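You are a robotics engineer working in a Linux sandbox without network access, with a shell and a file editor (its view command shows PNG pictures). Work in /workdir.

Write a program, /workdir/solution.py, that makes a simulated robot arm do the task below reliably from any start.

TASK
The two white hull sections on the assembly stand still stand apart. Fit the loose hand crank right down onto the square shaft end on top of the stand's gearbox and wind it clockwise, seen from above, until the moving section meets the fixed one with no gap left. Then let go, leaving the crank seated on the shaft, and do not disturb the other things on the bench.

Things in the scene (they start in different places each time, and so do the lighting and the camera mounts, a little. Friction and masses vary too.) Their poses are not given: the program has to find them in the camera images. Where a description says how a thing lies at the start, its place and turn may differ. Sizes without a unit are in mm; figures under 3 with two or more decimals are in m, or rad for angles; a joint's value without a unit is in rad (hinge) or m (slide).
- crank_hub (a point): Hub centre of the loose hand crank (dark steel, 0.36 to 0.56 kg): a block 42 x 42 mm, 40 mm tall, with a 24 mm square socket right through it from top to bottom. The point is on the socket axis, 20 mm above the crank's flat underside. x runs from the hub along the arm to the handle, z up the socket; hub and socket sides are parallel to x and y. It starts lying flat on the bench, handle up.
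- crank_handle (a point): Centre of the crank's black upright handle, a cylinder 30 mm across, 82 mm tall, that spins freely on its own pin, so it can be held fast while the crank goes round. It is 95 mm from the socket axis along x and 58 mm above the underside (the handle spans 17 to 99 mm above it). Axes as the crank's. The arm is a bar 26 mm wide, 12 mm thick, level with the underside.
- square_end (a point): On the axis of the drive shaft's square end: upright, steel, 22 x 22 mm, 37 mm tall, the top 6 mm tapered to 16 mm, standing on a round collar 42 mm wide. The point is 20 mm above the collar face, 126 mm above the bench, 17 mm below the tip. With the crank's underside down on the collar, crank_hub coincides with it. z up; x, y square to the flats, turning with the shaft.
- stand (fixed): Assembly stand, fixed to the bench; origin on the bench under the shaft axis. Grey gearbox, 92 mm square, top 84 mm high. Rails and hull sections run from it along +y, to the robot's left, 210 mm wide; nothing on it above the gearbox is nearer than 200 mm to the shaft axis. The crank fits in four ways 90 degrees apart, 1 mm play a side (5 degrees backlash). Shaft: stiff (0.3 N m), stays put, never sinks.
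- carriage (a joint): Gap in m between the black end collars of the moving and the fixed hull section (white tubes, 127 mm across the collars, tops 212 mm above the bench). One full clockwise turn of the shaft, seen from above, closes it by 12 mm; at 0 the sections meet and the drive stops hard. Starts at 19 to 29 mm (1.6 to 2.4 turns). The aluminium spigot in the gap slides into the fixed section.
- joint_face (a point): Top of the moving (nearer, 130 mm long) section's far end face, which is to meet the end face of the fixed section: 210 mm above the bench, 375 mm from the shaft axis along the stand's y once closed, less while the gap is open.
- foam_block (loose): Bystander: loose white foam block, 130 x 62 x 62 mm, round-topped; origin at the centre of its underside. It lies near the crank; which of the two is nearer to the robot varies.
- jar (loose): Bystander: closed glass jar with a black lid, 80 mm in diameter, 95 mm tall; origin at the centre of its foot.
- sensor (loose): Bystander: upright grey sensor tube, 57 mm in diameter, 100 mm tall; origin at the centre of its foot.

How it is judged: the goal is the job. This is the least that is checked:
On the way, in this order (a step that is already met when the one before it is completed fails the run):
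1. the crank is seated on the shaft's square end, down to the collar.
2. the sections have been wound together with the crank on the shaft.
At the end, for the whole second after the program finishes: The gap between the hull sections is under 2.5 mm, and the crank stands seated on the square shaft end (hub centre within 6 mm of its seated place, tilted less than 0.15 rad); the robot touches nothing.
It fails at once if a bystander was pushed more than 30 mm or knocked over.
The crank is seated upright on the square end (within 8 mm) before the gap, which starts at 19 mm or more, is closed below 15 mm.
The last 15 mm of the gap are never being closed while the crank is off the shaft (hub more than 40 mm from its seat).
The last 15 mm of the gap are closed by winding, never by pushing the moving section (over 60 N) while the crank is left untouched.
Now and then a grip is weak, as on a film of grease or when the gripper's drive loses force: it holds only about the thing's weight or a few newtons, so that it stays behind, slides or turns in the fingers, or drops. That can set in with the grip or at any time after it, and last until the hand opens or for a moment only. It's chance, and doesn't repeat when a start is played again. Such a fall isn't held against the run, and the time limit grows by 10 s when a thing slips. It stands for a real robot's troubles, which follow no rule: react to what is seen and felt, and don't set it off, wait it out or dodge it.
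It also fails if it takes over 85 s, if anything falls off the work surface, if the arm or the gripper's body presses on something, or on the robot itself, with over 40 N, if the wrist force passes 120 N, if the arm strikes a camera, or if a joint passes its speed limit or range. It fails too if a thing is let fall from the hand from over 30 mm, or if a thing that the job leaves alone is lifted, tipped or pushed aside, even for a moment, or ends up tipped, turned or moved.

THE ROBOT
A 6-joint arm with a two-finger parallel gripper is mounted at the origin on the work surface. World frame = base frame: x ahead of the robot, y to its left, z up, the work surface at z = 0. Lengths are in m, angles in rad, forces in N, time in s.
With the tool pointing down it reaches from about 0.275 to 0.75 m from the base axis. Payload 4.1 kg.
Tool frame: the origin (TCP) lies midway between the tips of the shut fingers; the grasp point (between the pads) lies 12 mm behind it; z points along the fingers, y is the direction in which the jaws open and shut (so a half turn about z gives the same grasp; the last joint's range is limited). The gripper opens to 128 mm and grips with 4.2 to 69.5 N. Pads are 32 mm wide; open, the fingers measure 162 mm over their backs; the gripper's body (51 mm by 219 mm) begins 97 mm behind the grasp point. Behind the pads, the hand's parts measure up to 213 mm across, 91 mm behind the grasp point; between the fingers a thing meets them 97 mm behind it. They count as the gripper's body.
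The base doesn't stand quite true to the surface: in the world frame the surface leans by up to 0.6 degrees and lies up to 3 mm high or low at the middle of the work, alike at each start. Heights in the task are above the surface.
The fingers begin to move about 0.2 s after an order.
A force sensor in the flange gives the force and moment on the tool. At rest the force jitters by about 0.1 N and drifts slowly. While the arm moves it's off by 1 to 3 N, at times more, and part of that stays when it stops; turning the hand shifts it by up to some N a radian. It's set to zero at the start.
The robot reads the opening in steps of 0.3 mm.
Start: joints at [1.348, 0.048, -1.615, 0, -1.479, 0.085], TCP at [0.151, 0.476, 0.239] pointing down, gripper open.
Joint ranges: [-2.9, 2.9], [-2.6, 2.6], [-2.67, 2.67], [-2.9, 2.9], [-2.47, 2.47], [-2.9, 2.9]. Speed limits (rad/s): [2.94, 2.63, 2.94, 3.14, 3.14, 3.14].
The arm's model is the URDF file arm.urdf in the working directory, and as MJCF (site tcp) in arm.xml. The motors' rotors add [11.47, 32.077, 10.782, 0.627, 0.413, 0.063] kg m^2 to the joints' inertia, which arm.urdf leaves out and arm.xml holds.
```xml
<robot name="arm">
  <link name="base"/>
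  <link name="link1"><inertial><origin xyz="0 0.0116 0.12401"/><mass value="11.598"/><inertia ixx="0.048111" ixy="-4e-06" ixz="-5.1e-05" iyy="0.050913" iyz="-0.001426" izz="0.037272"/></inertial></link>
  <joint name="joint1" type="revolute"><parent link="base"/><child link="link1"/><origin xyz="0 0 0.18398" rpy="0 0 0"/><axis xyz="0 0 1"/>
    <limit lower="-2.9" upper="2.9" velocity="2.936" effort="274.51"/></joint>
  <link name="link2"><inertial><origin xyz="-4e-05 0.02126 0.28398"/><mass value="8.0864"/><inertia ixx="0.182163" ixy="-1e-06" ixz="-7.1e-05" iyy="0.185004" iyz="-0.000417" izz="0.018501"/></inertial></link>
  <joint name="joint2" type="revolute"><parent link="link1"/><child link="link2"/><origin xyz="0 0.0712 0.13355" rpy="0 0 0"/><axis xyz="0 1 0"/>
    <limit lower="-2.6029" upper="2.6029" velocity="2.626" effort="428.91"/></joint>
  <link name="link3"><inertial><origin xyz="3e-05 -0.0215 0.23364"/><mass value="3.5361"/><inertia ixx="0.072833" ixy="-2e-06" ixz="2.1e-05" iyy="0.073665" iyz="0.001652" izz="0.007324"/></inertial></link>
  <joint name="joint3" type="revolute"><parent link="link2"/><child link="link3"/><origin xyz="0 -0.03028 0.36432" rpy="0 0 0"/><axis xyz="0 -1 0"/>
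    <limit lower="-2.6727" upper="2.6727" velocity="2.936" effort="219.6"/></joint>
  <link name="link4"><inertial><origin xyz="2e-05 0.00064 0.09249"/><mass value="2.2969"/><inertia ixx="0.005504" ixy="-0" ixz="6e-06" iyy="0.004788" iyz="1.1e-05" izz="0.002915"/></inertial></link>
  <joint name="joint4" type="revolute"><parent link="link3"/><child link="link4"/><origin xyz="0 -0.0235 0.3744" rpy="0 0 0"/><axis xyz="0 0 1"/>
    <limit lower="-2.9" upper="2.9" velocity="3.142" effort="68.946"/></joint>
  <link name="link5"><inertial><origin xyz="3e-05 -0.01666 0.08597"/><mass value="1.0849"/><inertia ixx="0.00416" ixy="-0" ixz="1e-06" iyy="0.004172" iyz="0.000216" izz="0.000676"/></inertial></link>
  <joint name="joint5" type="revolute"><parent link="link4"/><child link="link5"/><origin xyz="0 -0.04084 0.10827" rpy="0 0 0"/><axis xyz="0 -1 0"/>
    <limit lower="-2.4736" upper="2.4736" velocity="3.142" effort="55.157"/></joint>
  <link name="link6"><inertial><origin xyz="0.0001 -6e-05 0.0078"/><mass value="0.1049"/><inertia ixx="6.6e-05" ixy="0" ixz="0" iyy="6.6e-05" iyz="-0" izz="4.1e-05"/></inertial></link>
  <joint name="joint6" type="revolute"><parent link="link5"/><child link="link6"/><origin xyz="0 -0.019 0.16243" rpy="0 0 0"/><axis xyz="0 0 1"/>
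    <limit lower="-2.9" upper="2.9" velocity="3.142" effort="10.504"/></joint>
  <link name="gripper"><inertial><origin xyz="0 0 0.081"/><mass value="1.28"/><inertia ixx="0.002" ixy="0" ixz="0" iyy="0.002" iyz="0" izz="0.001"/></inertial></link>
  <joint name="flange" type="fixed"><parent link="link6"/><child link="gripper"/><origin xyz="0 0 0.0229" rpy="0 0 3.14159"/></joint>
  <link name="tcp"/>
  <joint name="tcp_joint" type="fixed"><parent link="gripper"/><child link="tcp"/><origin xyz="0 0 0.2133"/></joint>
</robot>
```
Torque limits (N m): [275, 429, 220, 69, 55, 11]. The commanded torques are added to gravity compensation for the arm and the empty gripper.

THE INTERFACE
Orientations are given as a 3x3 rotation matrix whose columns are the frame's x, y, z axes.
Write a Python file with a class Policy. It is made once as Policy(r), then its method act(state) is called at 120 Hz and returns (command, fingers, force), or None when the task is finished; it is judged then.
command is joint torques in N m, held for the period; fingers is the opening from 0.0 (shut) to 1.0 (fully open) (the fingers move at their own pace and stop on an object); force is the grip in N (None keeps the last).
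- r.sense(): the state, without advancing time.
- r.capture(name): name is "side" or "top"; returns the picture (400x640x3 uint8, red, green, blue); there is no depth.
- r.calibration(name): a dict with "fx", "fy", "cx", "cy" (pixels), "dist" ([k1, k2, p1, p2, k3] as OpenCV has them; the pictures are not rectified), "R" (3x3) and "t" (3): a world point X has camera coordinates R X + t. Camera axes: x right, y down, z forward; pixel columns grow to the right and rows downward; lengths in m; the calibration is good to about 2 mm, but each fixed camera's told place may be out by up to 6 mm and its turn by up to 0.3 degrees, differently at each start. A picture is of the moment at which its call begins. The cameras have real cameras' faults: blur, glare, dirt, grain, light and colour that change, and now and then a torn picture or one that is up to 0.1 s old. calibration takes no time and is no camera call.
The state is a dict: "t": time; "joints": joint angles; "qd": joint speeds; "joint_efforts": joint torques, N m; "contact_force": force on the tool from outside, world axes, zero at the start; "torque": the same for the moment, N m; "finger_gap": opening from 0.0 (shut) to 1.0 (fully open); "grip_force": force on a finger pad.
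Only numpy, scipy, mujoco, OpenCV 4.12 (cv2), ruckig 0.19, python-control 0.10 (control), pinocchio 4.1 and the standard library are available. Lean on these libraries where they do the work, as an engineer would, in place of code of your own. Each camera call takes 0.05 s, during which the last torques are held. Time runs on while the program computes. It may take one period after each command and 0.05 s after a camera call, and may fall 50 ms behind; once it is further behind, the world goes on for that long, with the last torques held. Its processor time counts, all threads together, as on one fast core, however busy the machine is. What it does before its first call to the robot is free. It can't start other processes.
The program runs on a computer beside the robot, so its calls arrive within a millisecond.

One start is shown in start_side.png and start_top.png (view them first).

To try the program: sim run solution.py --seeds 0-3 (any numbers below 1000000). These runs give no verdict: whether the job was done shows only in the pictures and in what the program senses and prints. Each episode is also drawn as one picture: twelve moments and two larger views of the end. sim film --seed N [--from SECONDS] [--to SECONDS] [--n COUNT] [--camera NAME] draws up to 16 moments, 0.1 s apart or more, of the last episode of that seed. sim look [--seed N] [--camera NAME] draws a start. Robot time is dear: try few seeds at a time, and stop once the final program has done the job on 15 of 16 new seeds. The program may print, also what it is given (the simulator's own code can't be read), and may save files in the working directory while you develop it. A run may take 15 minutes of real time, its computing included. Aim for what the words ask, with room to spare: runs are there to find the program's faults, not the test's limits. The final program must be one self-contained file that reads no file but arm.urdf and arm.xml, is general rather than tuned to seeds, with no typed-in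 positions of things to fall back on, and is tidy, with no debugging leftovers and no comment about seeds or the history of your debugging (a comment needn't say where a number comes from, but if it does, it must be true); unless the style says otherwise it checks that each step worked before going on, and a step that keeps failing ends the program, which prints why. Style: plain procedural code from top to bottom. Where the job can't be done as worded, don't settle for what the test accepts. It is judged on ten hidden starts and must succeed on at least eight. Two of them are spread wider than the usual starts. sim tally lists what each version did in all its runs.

View /workdir/start_side.png

View /workdir/start_top.png

```bash
cd /workdir; ls -la; cat arm.xml; sim --help; nproc; python -V
```

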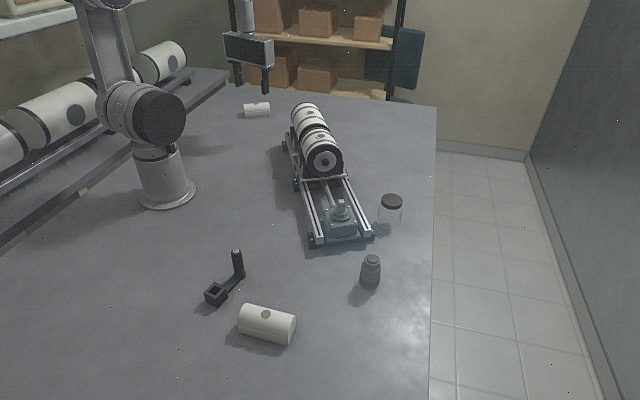

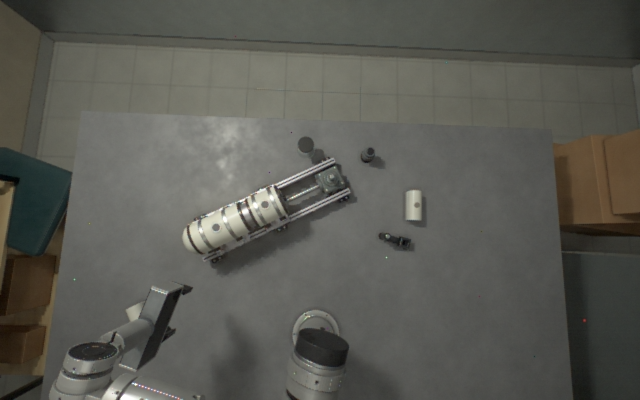

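```text
total 708
drwxr-xr-x  3 agent agent   4096 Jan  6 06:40 .
drwxr-xr-x 23 root  root    4096 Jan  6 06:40 ..
-rw-r--r--  1 agent agent   3057 Jan  1  1970 arm.urdf
-rw-r--r--  1 agent agent   2093 Jan  1  1970 arm.xml
drwxr-xr-x  2 agent agent   4096 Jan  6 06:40 pics
-rw-r--r--  1 agent agent 438280 Jan  1  1970 start_side.png
-rw-r--r--  1 agent agent 261124 Jan  1  1970 start_top.png
<mujoco model="arm">
  <compiler angle="radian" eulerseq="XYZ"/>
  <worldbody>
    <body name="link1" pos="0 0 0.18398" euler="0 0 0">
      <joint name="joint1" axis="0 0 1" range="-2.9 2.9" armature="11.5"/>
      <inertial pos="0 0.0116 0.12401" mass="11.598" fullinertia="0.048111 0.050913 0.037272 -4e-06 -5.1e-05 -0.001426"/>
      <body name="link2" pos="0 0.0712 0.13355" euler="0 0 0">
        <joint name="joint2" axis="0 1 0" range="-2.6029 2.6029" armature="32.1"/>
        <inertial pos="-4e-05 0.02126 0.28398" mass="8.0864" fullinertia="0.182163 0.185004 0.018501 -1e-06 -7.1e-05 -0.000417"/>
        <body name="link3" pos="0 -0.03028 0.36432" euler="0 0 0">
          <joint name="joint3" axis="0 -1 0" range="-2.6727 2.6727" armature="10.8"/>
          <inertial pos="3e-05 -0.0215 0.23364" mass="3.5361" fullinertia="0.072833 0.073665 0.007324 -2e-06 2.1e-05 0.001652"/>
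          <body name="link4" pos="0 -0.0235 0.3744" euler="0 0 0">
            <joint name="joint4" axis="0 0 1" range="-2.9 2.9" armature="0.627"/>
            <inertial pos="2e-05 0.00064 0.09249" mass="2.2969" fullinertia="0.005504 0.004788 0.002915 -0 6e-06 1.1e-05"/>
            <body name="link5" pos="0 -0.04084 0.10827" euler="0 0 0">
              <joint name="joint5" axis="0 -1 0" range="-2.4736 2.4736" armature="0.413"/>
              <inertial pos="3e-05 -0.01666 0.08597" mass="1.0849" fullinertia="0.00416 0.004172 0.000676 -0 1e-06 0.000216"/>
              <body name="link6" pos="0 -0.019 0.16243" euler="0 0 0">
                <joint name="joint6" axis="0 0 1" range="-2.9 2.9" armature="0.0632"/>
                <inertial pos="0.0001 -6e-05 0.0078" mass="0.1049" fullinertia="6.6e-05 6.6e-05 4.1e-05 0 0 -0"/>
                <body name="gripper" pos="0 0 0.0229" euler="0 0 3.14159">
                  <inertial pos="0 0 0.081" mass="1.28" diaginertia="0.002 0.002 0.001"/>
                  <site name="tcp" pos="0 0 0.2133"/>
                </body>
              </body>
            </body>
          </body>
        </body>
      </body>
    </body>
  </worldbody>
</mujoco>usage: sim [-h] {run,look,film,tally} ...

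positional arguments:
  {run,look,film,tally}

options:
  -h, --help            show this help message and exit
4
Python 3.13.15
```

```bash
cd /workdir; sim run --help; sim look --help; sim film --help; ls pics; python -c "
import cv2
a=cv2.imread('start_side.png');b=cv2.imread('start_top.png')
cv2.imwrite('/tmp/a.png',np:=cv2.vconcat([cv2.resize(a[160:360,180:430],None,fx=5,fy=5,interpolation=cv2.INTER_CUBIC)[:1000],cv2.resize(b[130:270,180:430],None,fx=5,fy=5,interpolation=cv2.INTER_CUBIC)]))"; python -c "import matplotlib; print('mpl')"; pip list 2>/dev/null
```

View /tmp/a.png

```text
usage: sim run [-h] [--seeds SEEDS] [--film] program

positional arguments:
  program

options:
  -h, --help     show this help message and exit
  --seeds SEEDS
  --film
usage: sim look [-h] [--seed SEED] [--camera CAMERA]

options:
  -h, --help       show this help message and exit
  --seed SEED
  --camera CAMERA
usage: sim film [-h] [--seed SEED] [--from START] [--to STOP] [--n N]
                [--camera CAMERA]

options:
  -h, --help       show this help message and exit
  --seed SEED
  --from START
  --to STOP
  --n N
  --camera CAMERA
mpl
```

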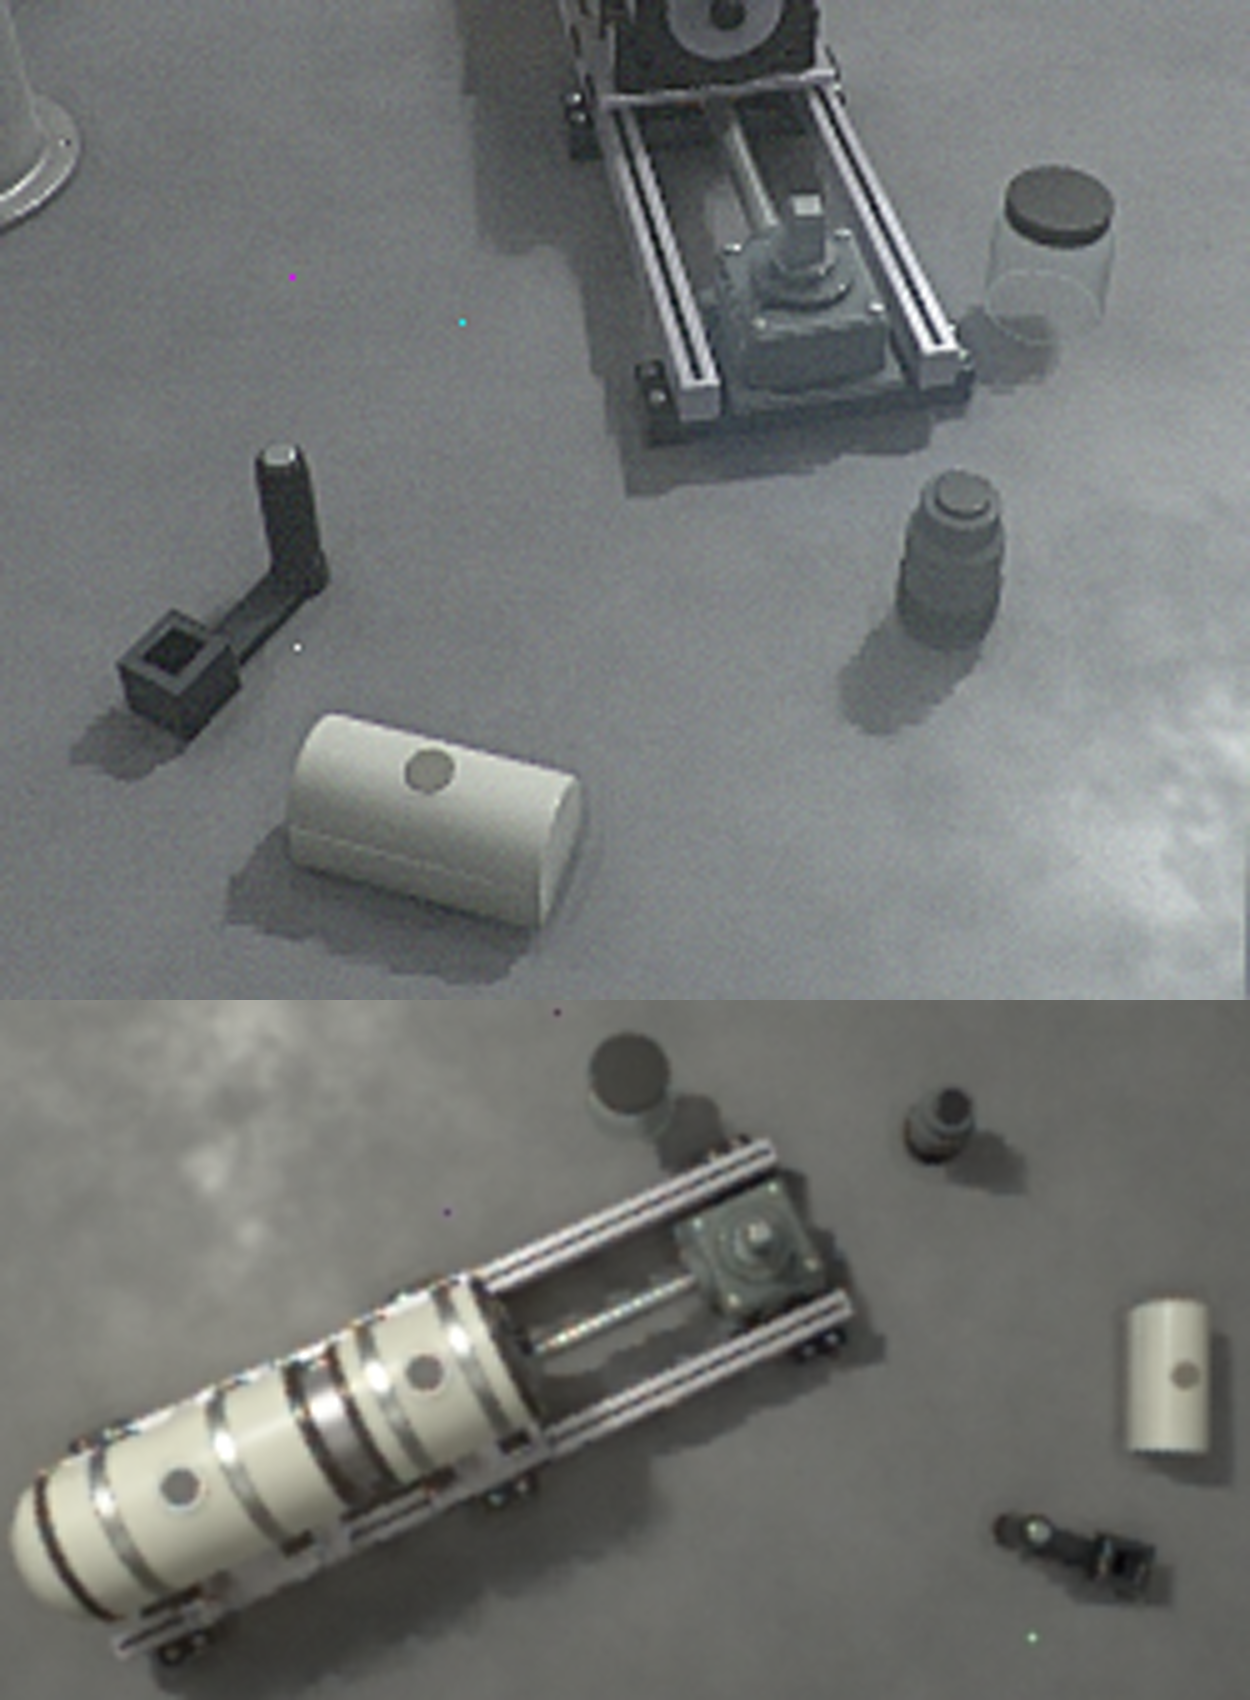

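```bash
cd /workdir; mkdir -p data; cat > grab.py <<'E'
import numpy as np, pickle, time, os
class Policy:
    def __init__(s,r):
        s.r=r; s.n=0; s.im={'side':[],'top':[]}; s.log=[]
    def act(s,st):
        if s.n==0: s.q0=np.array(st['joints']); print(st)
        s.n+=1; s.log.append(st)
        if s.n<=10:
            c=['side','top'][s.n%2]; s.im[c].append(s.r.capture(c)); return np.zeros(6),1.0,None
        cal={c:s.r.calibration(c) for c in s.im}
        k=len([f for f in os.listdir('data')])
        name='data/g_%d.pkl'%int(abs(cal['top']['t'][0])*1e7)
        pickle.dump((s.im,cal,s.log),open(name,'wb')); print(name,cal,st)
        return None
E
time sim run grab.py --seeds 0-1; ls data pics
```

```text
seed 0: ran (1.88 s)
  peaks (forces smoothed over 0.04 s; joint_speed as a share of its limit): {'wrist_N': 0.07, 'joint_speed': 0.0}
  printed:
    {'t': 0.0, 'joints': array([ 1.34789896e+00,  4.85693221e-02, -1.61560178e+00,  7.78463143e-05,
           -1.47892532e+00,  8.48934558e-02]), 'qd': array([ 7.57278147e-04, -4.37821114e-04, -1.52909967e-03, -6.33580788e-04,
           -1.26046124e-03, -4.89262290e-05]), 'joint_efforts': array([-7.72784317e-02, -3.29601606e+01,  3.02227229e+01, -1.42227347e+00,
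           -9.06436012e-03,  5.21056398e-03]), 'contact_force': array([0., 0., 0.]), 'torque': array([-3.31880242e-05, -4.66966104e-04,  2.82472653e-04]), 'grip_force': 0.0, 'finger_gap': 0.9993307392996109}
    data/g_26172.pkl {'side': {'fx': 366.73, 'fy': 366.79, 'cx': 320.78, 'cy': 191.74, 'dist': array([-3.283e-02,  3.659e-02, -2.300e-04,  3.000e-05, -1.260e-02]), 'R': array([[ 0.96917144,  0.24628866,  0.00697243],
           [ 0.1488627 , -0.5627714 , -0.81309794],
           [-0.19633292,  0.78906923, -0.58208516]]), 't': array([-0.58049677,  0.02524204,  1.33577965])}, 'top': {'fx': 289.15000000000003, 'fy': 289.15000000000003, 'cx': 321.6277777777778, 'cy': 196.1, 'dist': array([0., 0., 0., 0., 0.]), 'R': array([[-0.00730563, -0.99996455, -0.00418581],
           [-0.98519456,  0.0079146 , -0.17125721],
           [ 0.17128427,  0.0028727 , -0.98521746]]), 't': array([0.00261726, 0.61208456, 1.17736727])}} {'t': 0.5833, 'joints': array([ 1.34790461e+00,  4.85653923e-02, -1.61560370e+00,  7.91398260e-05,
           -1.47892186e+00,  8.49015199e-02]), 'qd': array([ 8.98143831e-05,  3.25311635e-04, -1.44813889e-04, -1.56181827e-03,
            4.84950481e-04,  8.98131924e-04]), 'joint_efforts': array([-1.10478149e-01, -3.29593437e+01,  3.01344588e+01, -1.43293028e+00,
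           -2.40990154e-02, -6.59007487e-03]), 'contact_force': array([-0.06117463,  0.09835987, -0.16857978]), 'torque': array([-0.00365393,  0.0044537 ,  0.00545548]), 'grip_force': 0.0, 'finger_gap': 0.9993307392996109}
seed 1: ran (1.88 s)
  peaks (forces smoothed over 0.04 s; joint_speed as a share of its limit): {'wrist_N': 0.07, 'joint_speed': 0.0}
  printed:
    {'t': 0.0, 'joints': array([ 1.34790199e+00,  4.85720981e-02, -1.61560600e+00,  7.48311917e-05,
           -1.47892447e+00,  8.49014679e-02]), 'qd': array([-2.84187022e-04,  2.96339196e-04, -1.30697310e-03, -6.94588403e-05,
            1.63761124e-03,  1.26516365e-03]), 'joint_efforts': array([-7.44591135e-02, -3.29772090e+01,  3.02291575e+01, -1.42034272e+00,
            5.30225799e-03,  1.21171225e-02]), 'contact_force': array([0., 0., 0.]), 'torque': array([0.0054124 , 0.00360806, 0.00203945]), 'grip_force': 0.0, 'finger_gap': 0.9993307392996109}
    data/g_240600.pkl {'side': {'fx': 366.73, 'fy': 366.79, 'cx': 320.78, 'cy': 191.74, 'dist': array([-3.283e-02,  3.659e-02, -2.300e-04,  3.000e-05, -1.260e-02]), 'R': array([[ 0.97385458,  0.22588071, -0.02419025],
           [ 0.11512494, -0.5825156 , -0.80462527],
           [-0.19584053,  0.7808031 , -0.59328998]]), 't': array([-0.57983627,  0.04955555,  1.33466792])}, 'top': {'fx': 289.15000000000003, 'fy': 289.15000000000003, 'cx': 321.6277777777778, 'cy': 196.1, 'dist': array([0., 0., 0., 0., 0.]), 'R': array([[-0.02021352, -0.99975359, -0.00917427],
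           [-0.98370618,  0.02152698, -0.17849015],
           [ 0.17864366,  0.00541687, -0.98389893]]), 't': array([0.02406008, 0.60635475, 1.19745335])}} {'t': 0.5833, 'joints': array([ 1.34789857e+00,  4.85728284e-02, -1.61560629e+00,  7.35354676e-05,
           -1.47892853e+00,  8.48951005e-02]), 'qd': array([-4.96291558e-05,  1.29246128e-03,  2.23418382e-04, -2.47506419e-04,
            1.08430260e-03,  3.05122742e-05]), 'joint_efforts': array([-9.32368710e-02, -3.29405306e+01,  3.01748482e+01, -1.41817868e+00,
           -1.20330336e-02, -5.02997430e-04]), 'contact_force': array([-0.05077464,  0.01155338, -0.05570883]), 'torque': array([-0.00501298, -0.00153743, -0.00322761]), 'grip_force': 0.0, 'finger_gap': 0.9993307392996109}
seed 0 drawn, picture: /workdir/pics/film_2_0.png
seed 1 drawn, picture: /workdir/pics/film_2_1.png
2 run
data:
g_240600.pkl
g_26172.pkl

pics:
film_2_0.png
film_2_1.png

real	0m18.581s
user	0m0.063s
sys	0m0.012s
```

```bash
cd /workdir; sed -i "s/; print(st)//; s/print(name,cal,st)/print(name)/" grab.py; sim run grab.py --seeds 2-15 | grep -E "^seed.*ran|data/" > /tmp/o; cat /tmp/o | paste - - ; i=2; for f in $(grep -o "data/.*pkl" /tmp/o); do mv $f data/s$i.pkl; i=$((i+1)); done; mv data/g_26172.pkl data/s0.pkl; mv data/g_240600.pkl data/s1.pkl
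python -c "
import pickle,cv2,numpy as np
for c in ['side','top']:
  L=[pickle.load(open(f'data/s{i}.pkl','rb'))[0][c][0][:,:,::-1] for i in range(16)]
  L=[x[60:400,100:540] if c=='side' else x[60:400,120:560] for x in L]
  cv2.imwrite(f'/tmp/{c}.png',np.vstack([np.hstack(L[i*4:i*4+4]) for i in range(4)]))
"
```

View /tmp/side.png

View /tmp/top.png

View /workdir/pics/film_2_0.png

```text
seed 2: ran (1.88 s)	    data/g_118227.pkl
seed 3: ran (1.88 s)	    data/g_120579.pkl
seed 4: ran (1.88 s)	    data/g_150818.pkl
seed 5: ran (1.88 s)	    data/g_87874.pkl
seed 6: ran (1.88 s)	    data/g_84422.pkl
seed 7: ran (1.88 s)	    data/g_79246.pkl
seed 8: ran (1.88 s)	    data/g_281802.pkl
seed 9: ran (1.88 s)	    data/g_221299.pkl
seed 10: ran (1.88 s)	    data/g_184151.pkl
seed 11: ran (1.88 s)	    data/g_258747.pkl
seed 12: ran (1.88 s)	    data/g_11849.pkl
seed 13: ran (1.88 s)	    data/g_208397.pkl
seed 14: ran (1.88 s)	    data/g_111637.pkl
seed 15: ran (1.88 s)	    data/g_156150.pkl
```

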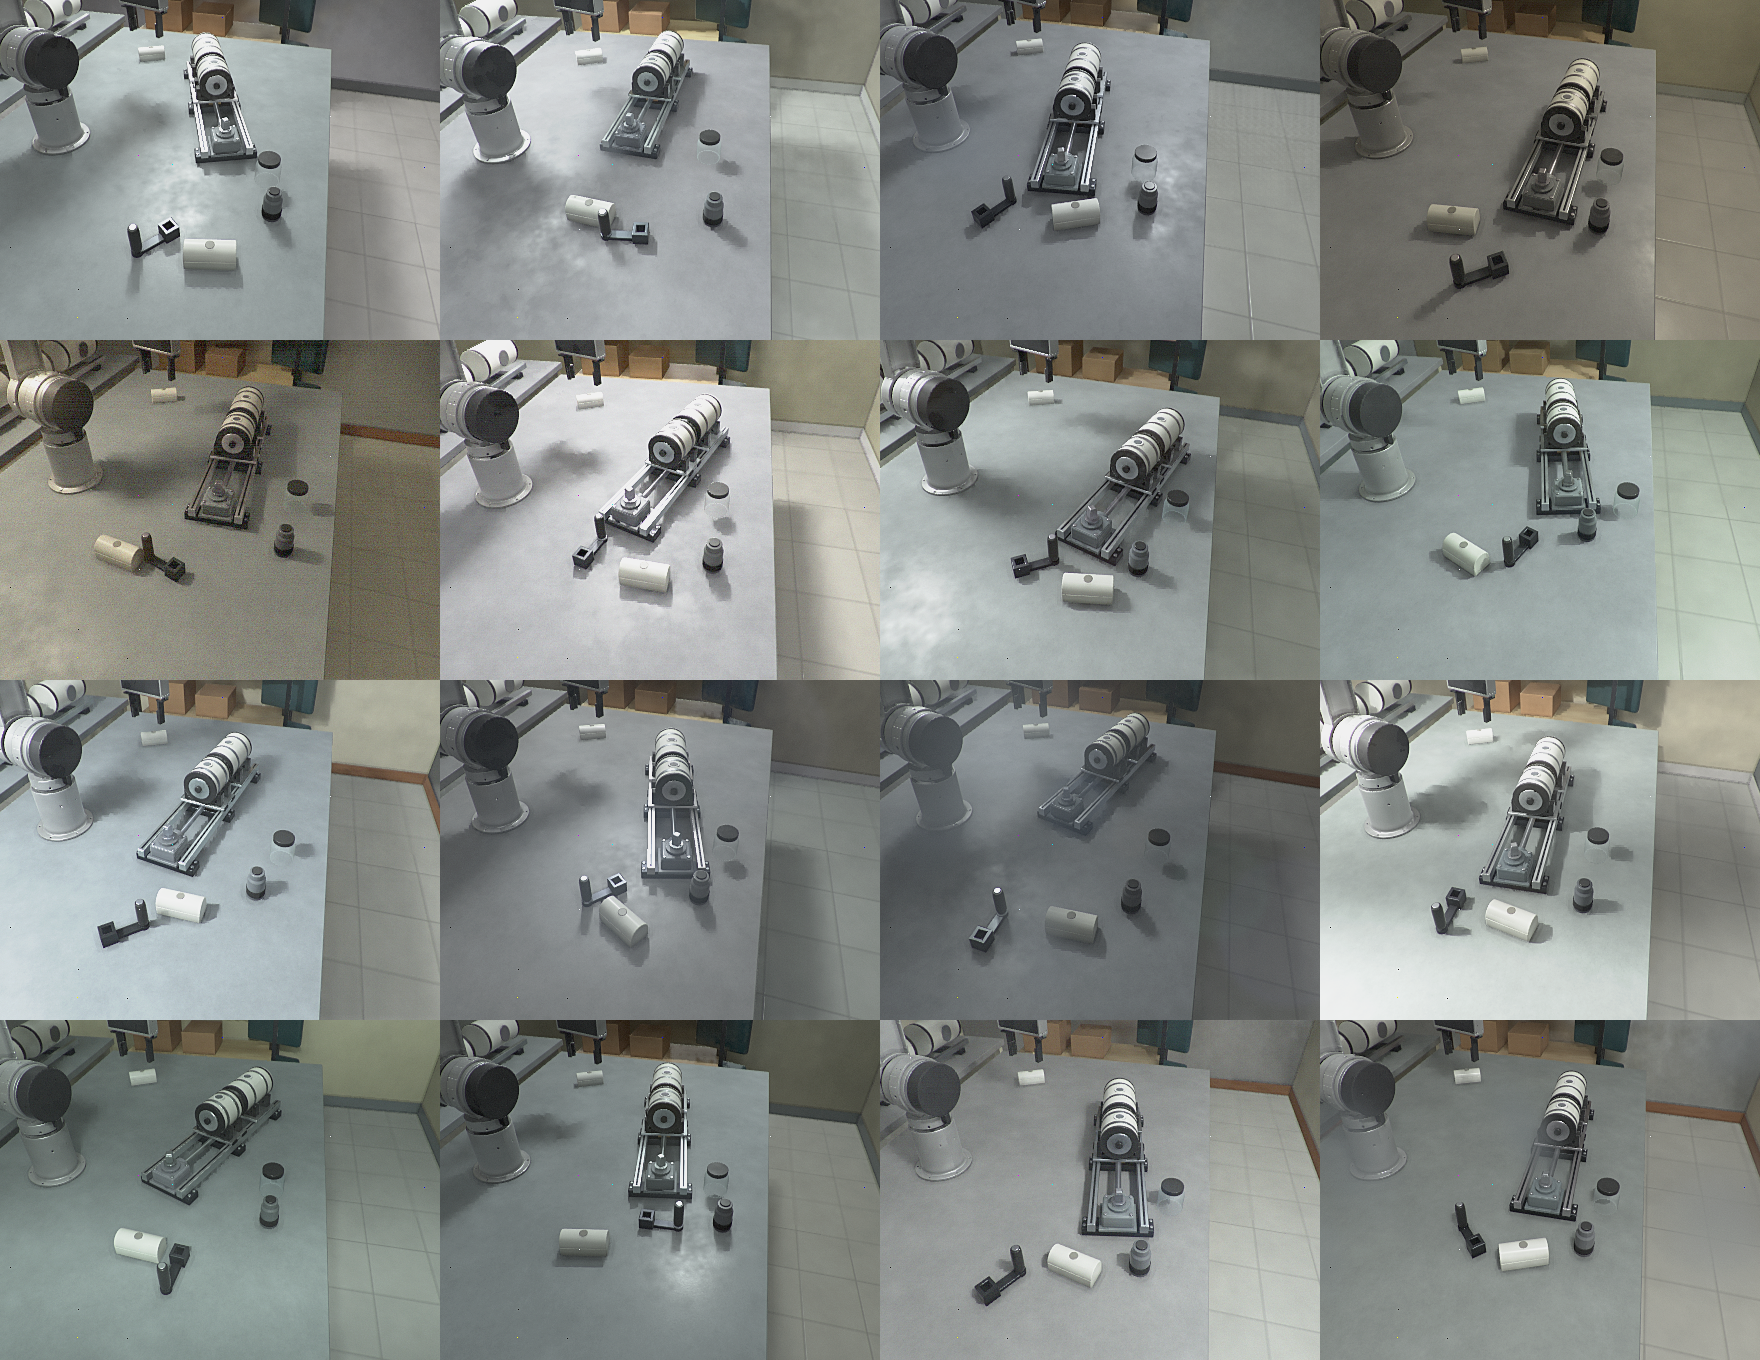

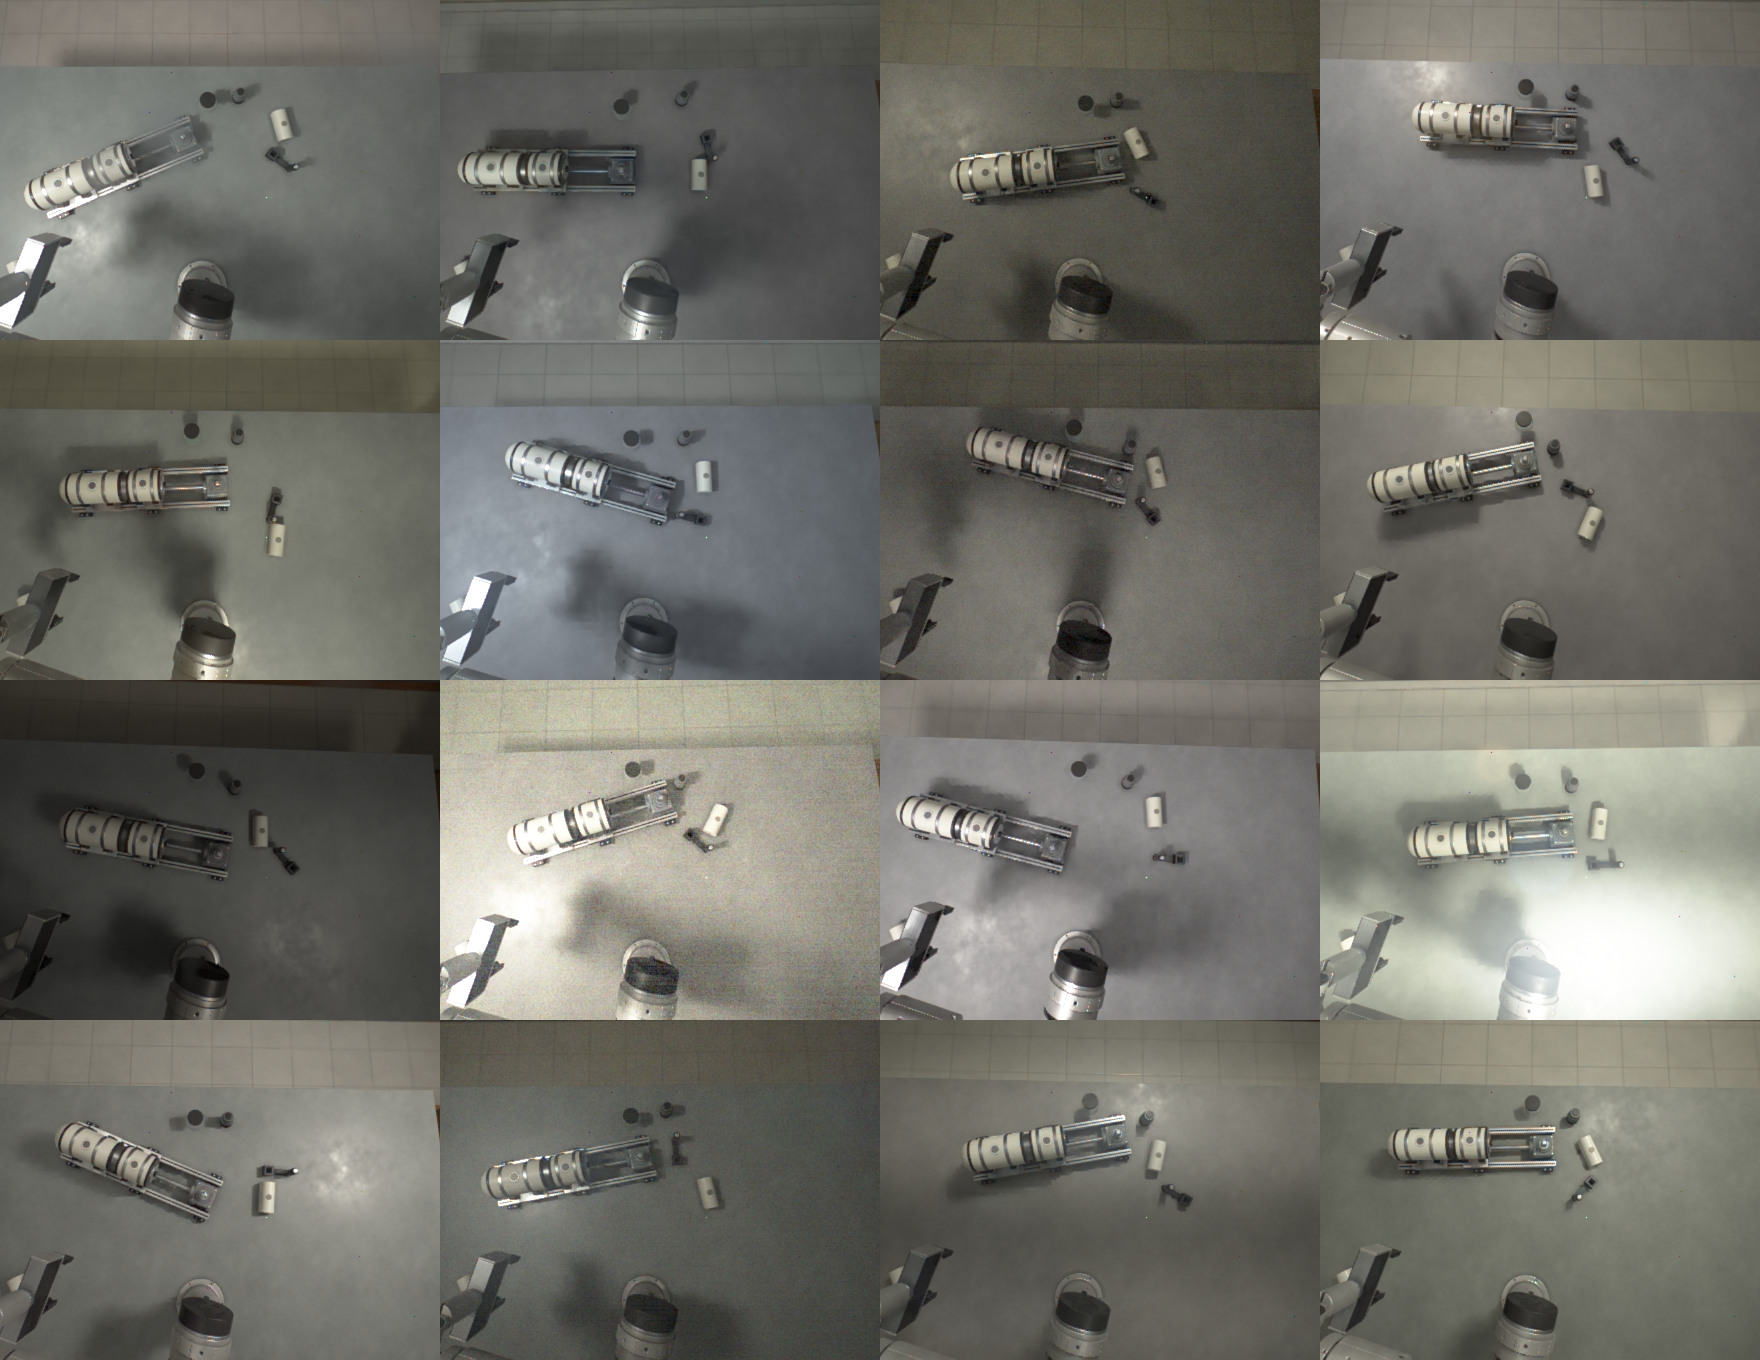

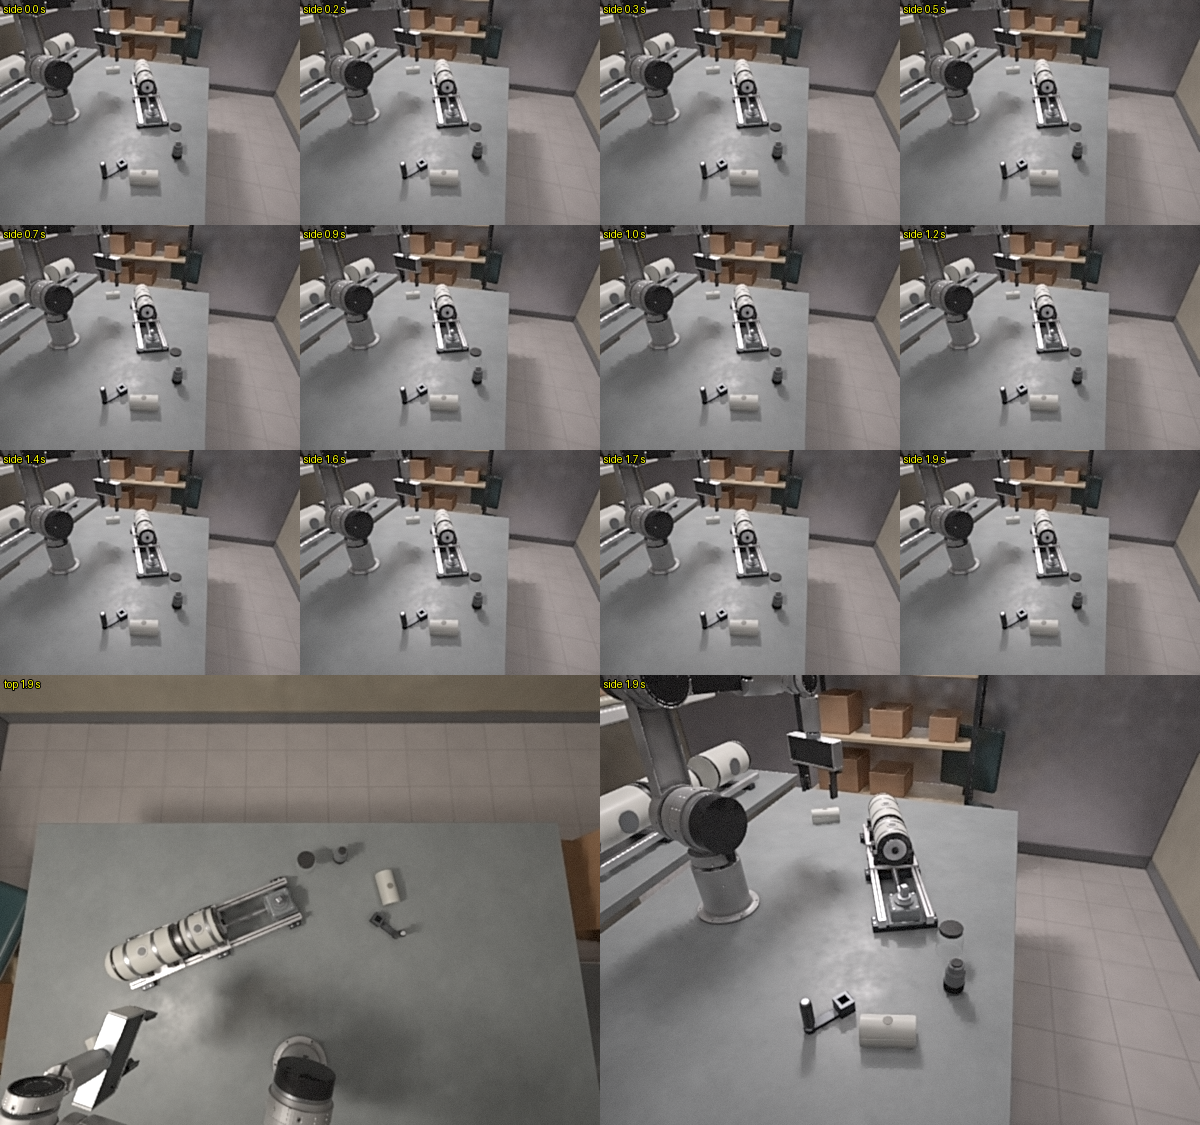

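```bash
cd /workdir; mkdir -p dev; cat > dev/common.py <<'E'
import pickle,cv2,numpy as np
def load(i):
    im,cal,log=pickle.load(open(f'/workdir/data/s{i}.pkl','rb'))
    return im,cal
def proj(c,P):
    X=P@c['R'].T+c['t']; x=X[...,0]/X[...,2]; y=X[...,1]/X[...,2]
    k1,k2,p1,p2,k3=c['dist']; r=x*x+y*y; f=1+r*(k1+r*(k2+r*k3))
    return np.stack([c['fx']*(x*f+2*p1*x*y+p2*(r+2*x*x))+c['cx'],c['fy']*(y*f+p1*(r+2*y*y)+2*p2*x*y)+c['cy']],-1)
def rect(img,c,pose,xr,yr,z,res):
    X,Y=np.meshgrid(np.arange(*xr,res),np.arange(*yr,res),indexing='ij')
    co,s=np.cos(pose[2]),np.sin(pose[2])
    uv=proj(c,np.stack([pose[0]+co*X-s*Y,pose[1]+s*X+co*Y,X*0+z],-1)).astype('f4')
    return cv2.remap(img,uv[...,0],uv[...,1],cv2.INTER_CUBIC)
E
cat > dev/a.py <<'E'
from common import *
rows=[]
for i in [0,3,5,9,13,14]:
    im,cal=load(i)
    if i==0:
        for c in cal: print(c,-cal[c]['R'].T@cal[c]['t'])
    print([[round(float(np.abs(a.astype('f4')-np.median(im[c],0)).mean()),1) for a in im[c]] for c in im])
    a=np.mean(im['side'],0).astype('u1')[:,:,::-1]
    rows.append(cv2.resize(a[90:350,200:420],None,fx=3,fy=3,interpolation=cv2.INTER_CUBIC))
cv2.imwrite('/tmp/a.png',np.vstack([np.hstack(rows[:3]),np.hstack(rows[3:])]))
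E
cd dev; python a.py
```

View /tmp/a.png

```text
side [ 0.82110082 -0.89684735  0.80210924]
top [ 0.401377   -0.00560946  1.26479765]
[[17.3, 18.3, 1.2, 1.2, 1.2], [0.2, 0.2, 0.2, 0.2, 1.6]]
[[0.3, 6.8, 12.0, 18.3, 3.7], [1.5, 3.6, 0.9, 1.6, 0.3]]
[[1.9, 50.7, 16.0, 1.8, 2.0], [1.9, 6.2, 0.0, 3.5, 2.1]]
[[4.6, 1.1, 1.3, 1.2, 3.9], [12.2, 4.2, 3.9, 3.3, 3.3]]
[[0.8, 17.4, 0.8, 9.2, 12.5], [1.7, 1.7, 1.7, 1.7, 4.4]]
[[13.4, 3.1, 23.8, 1.3, 3.6], [7.8, 0.5, 3.7, 4.8, 1.4]]
```

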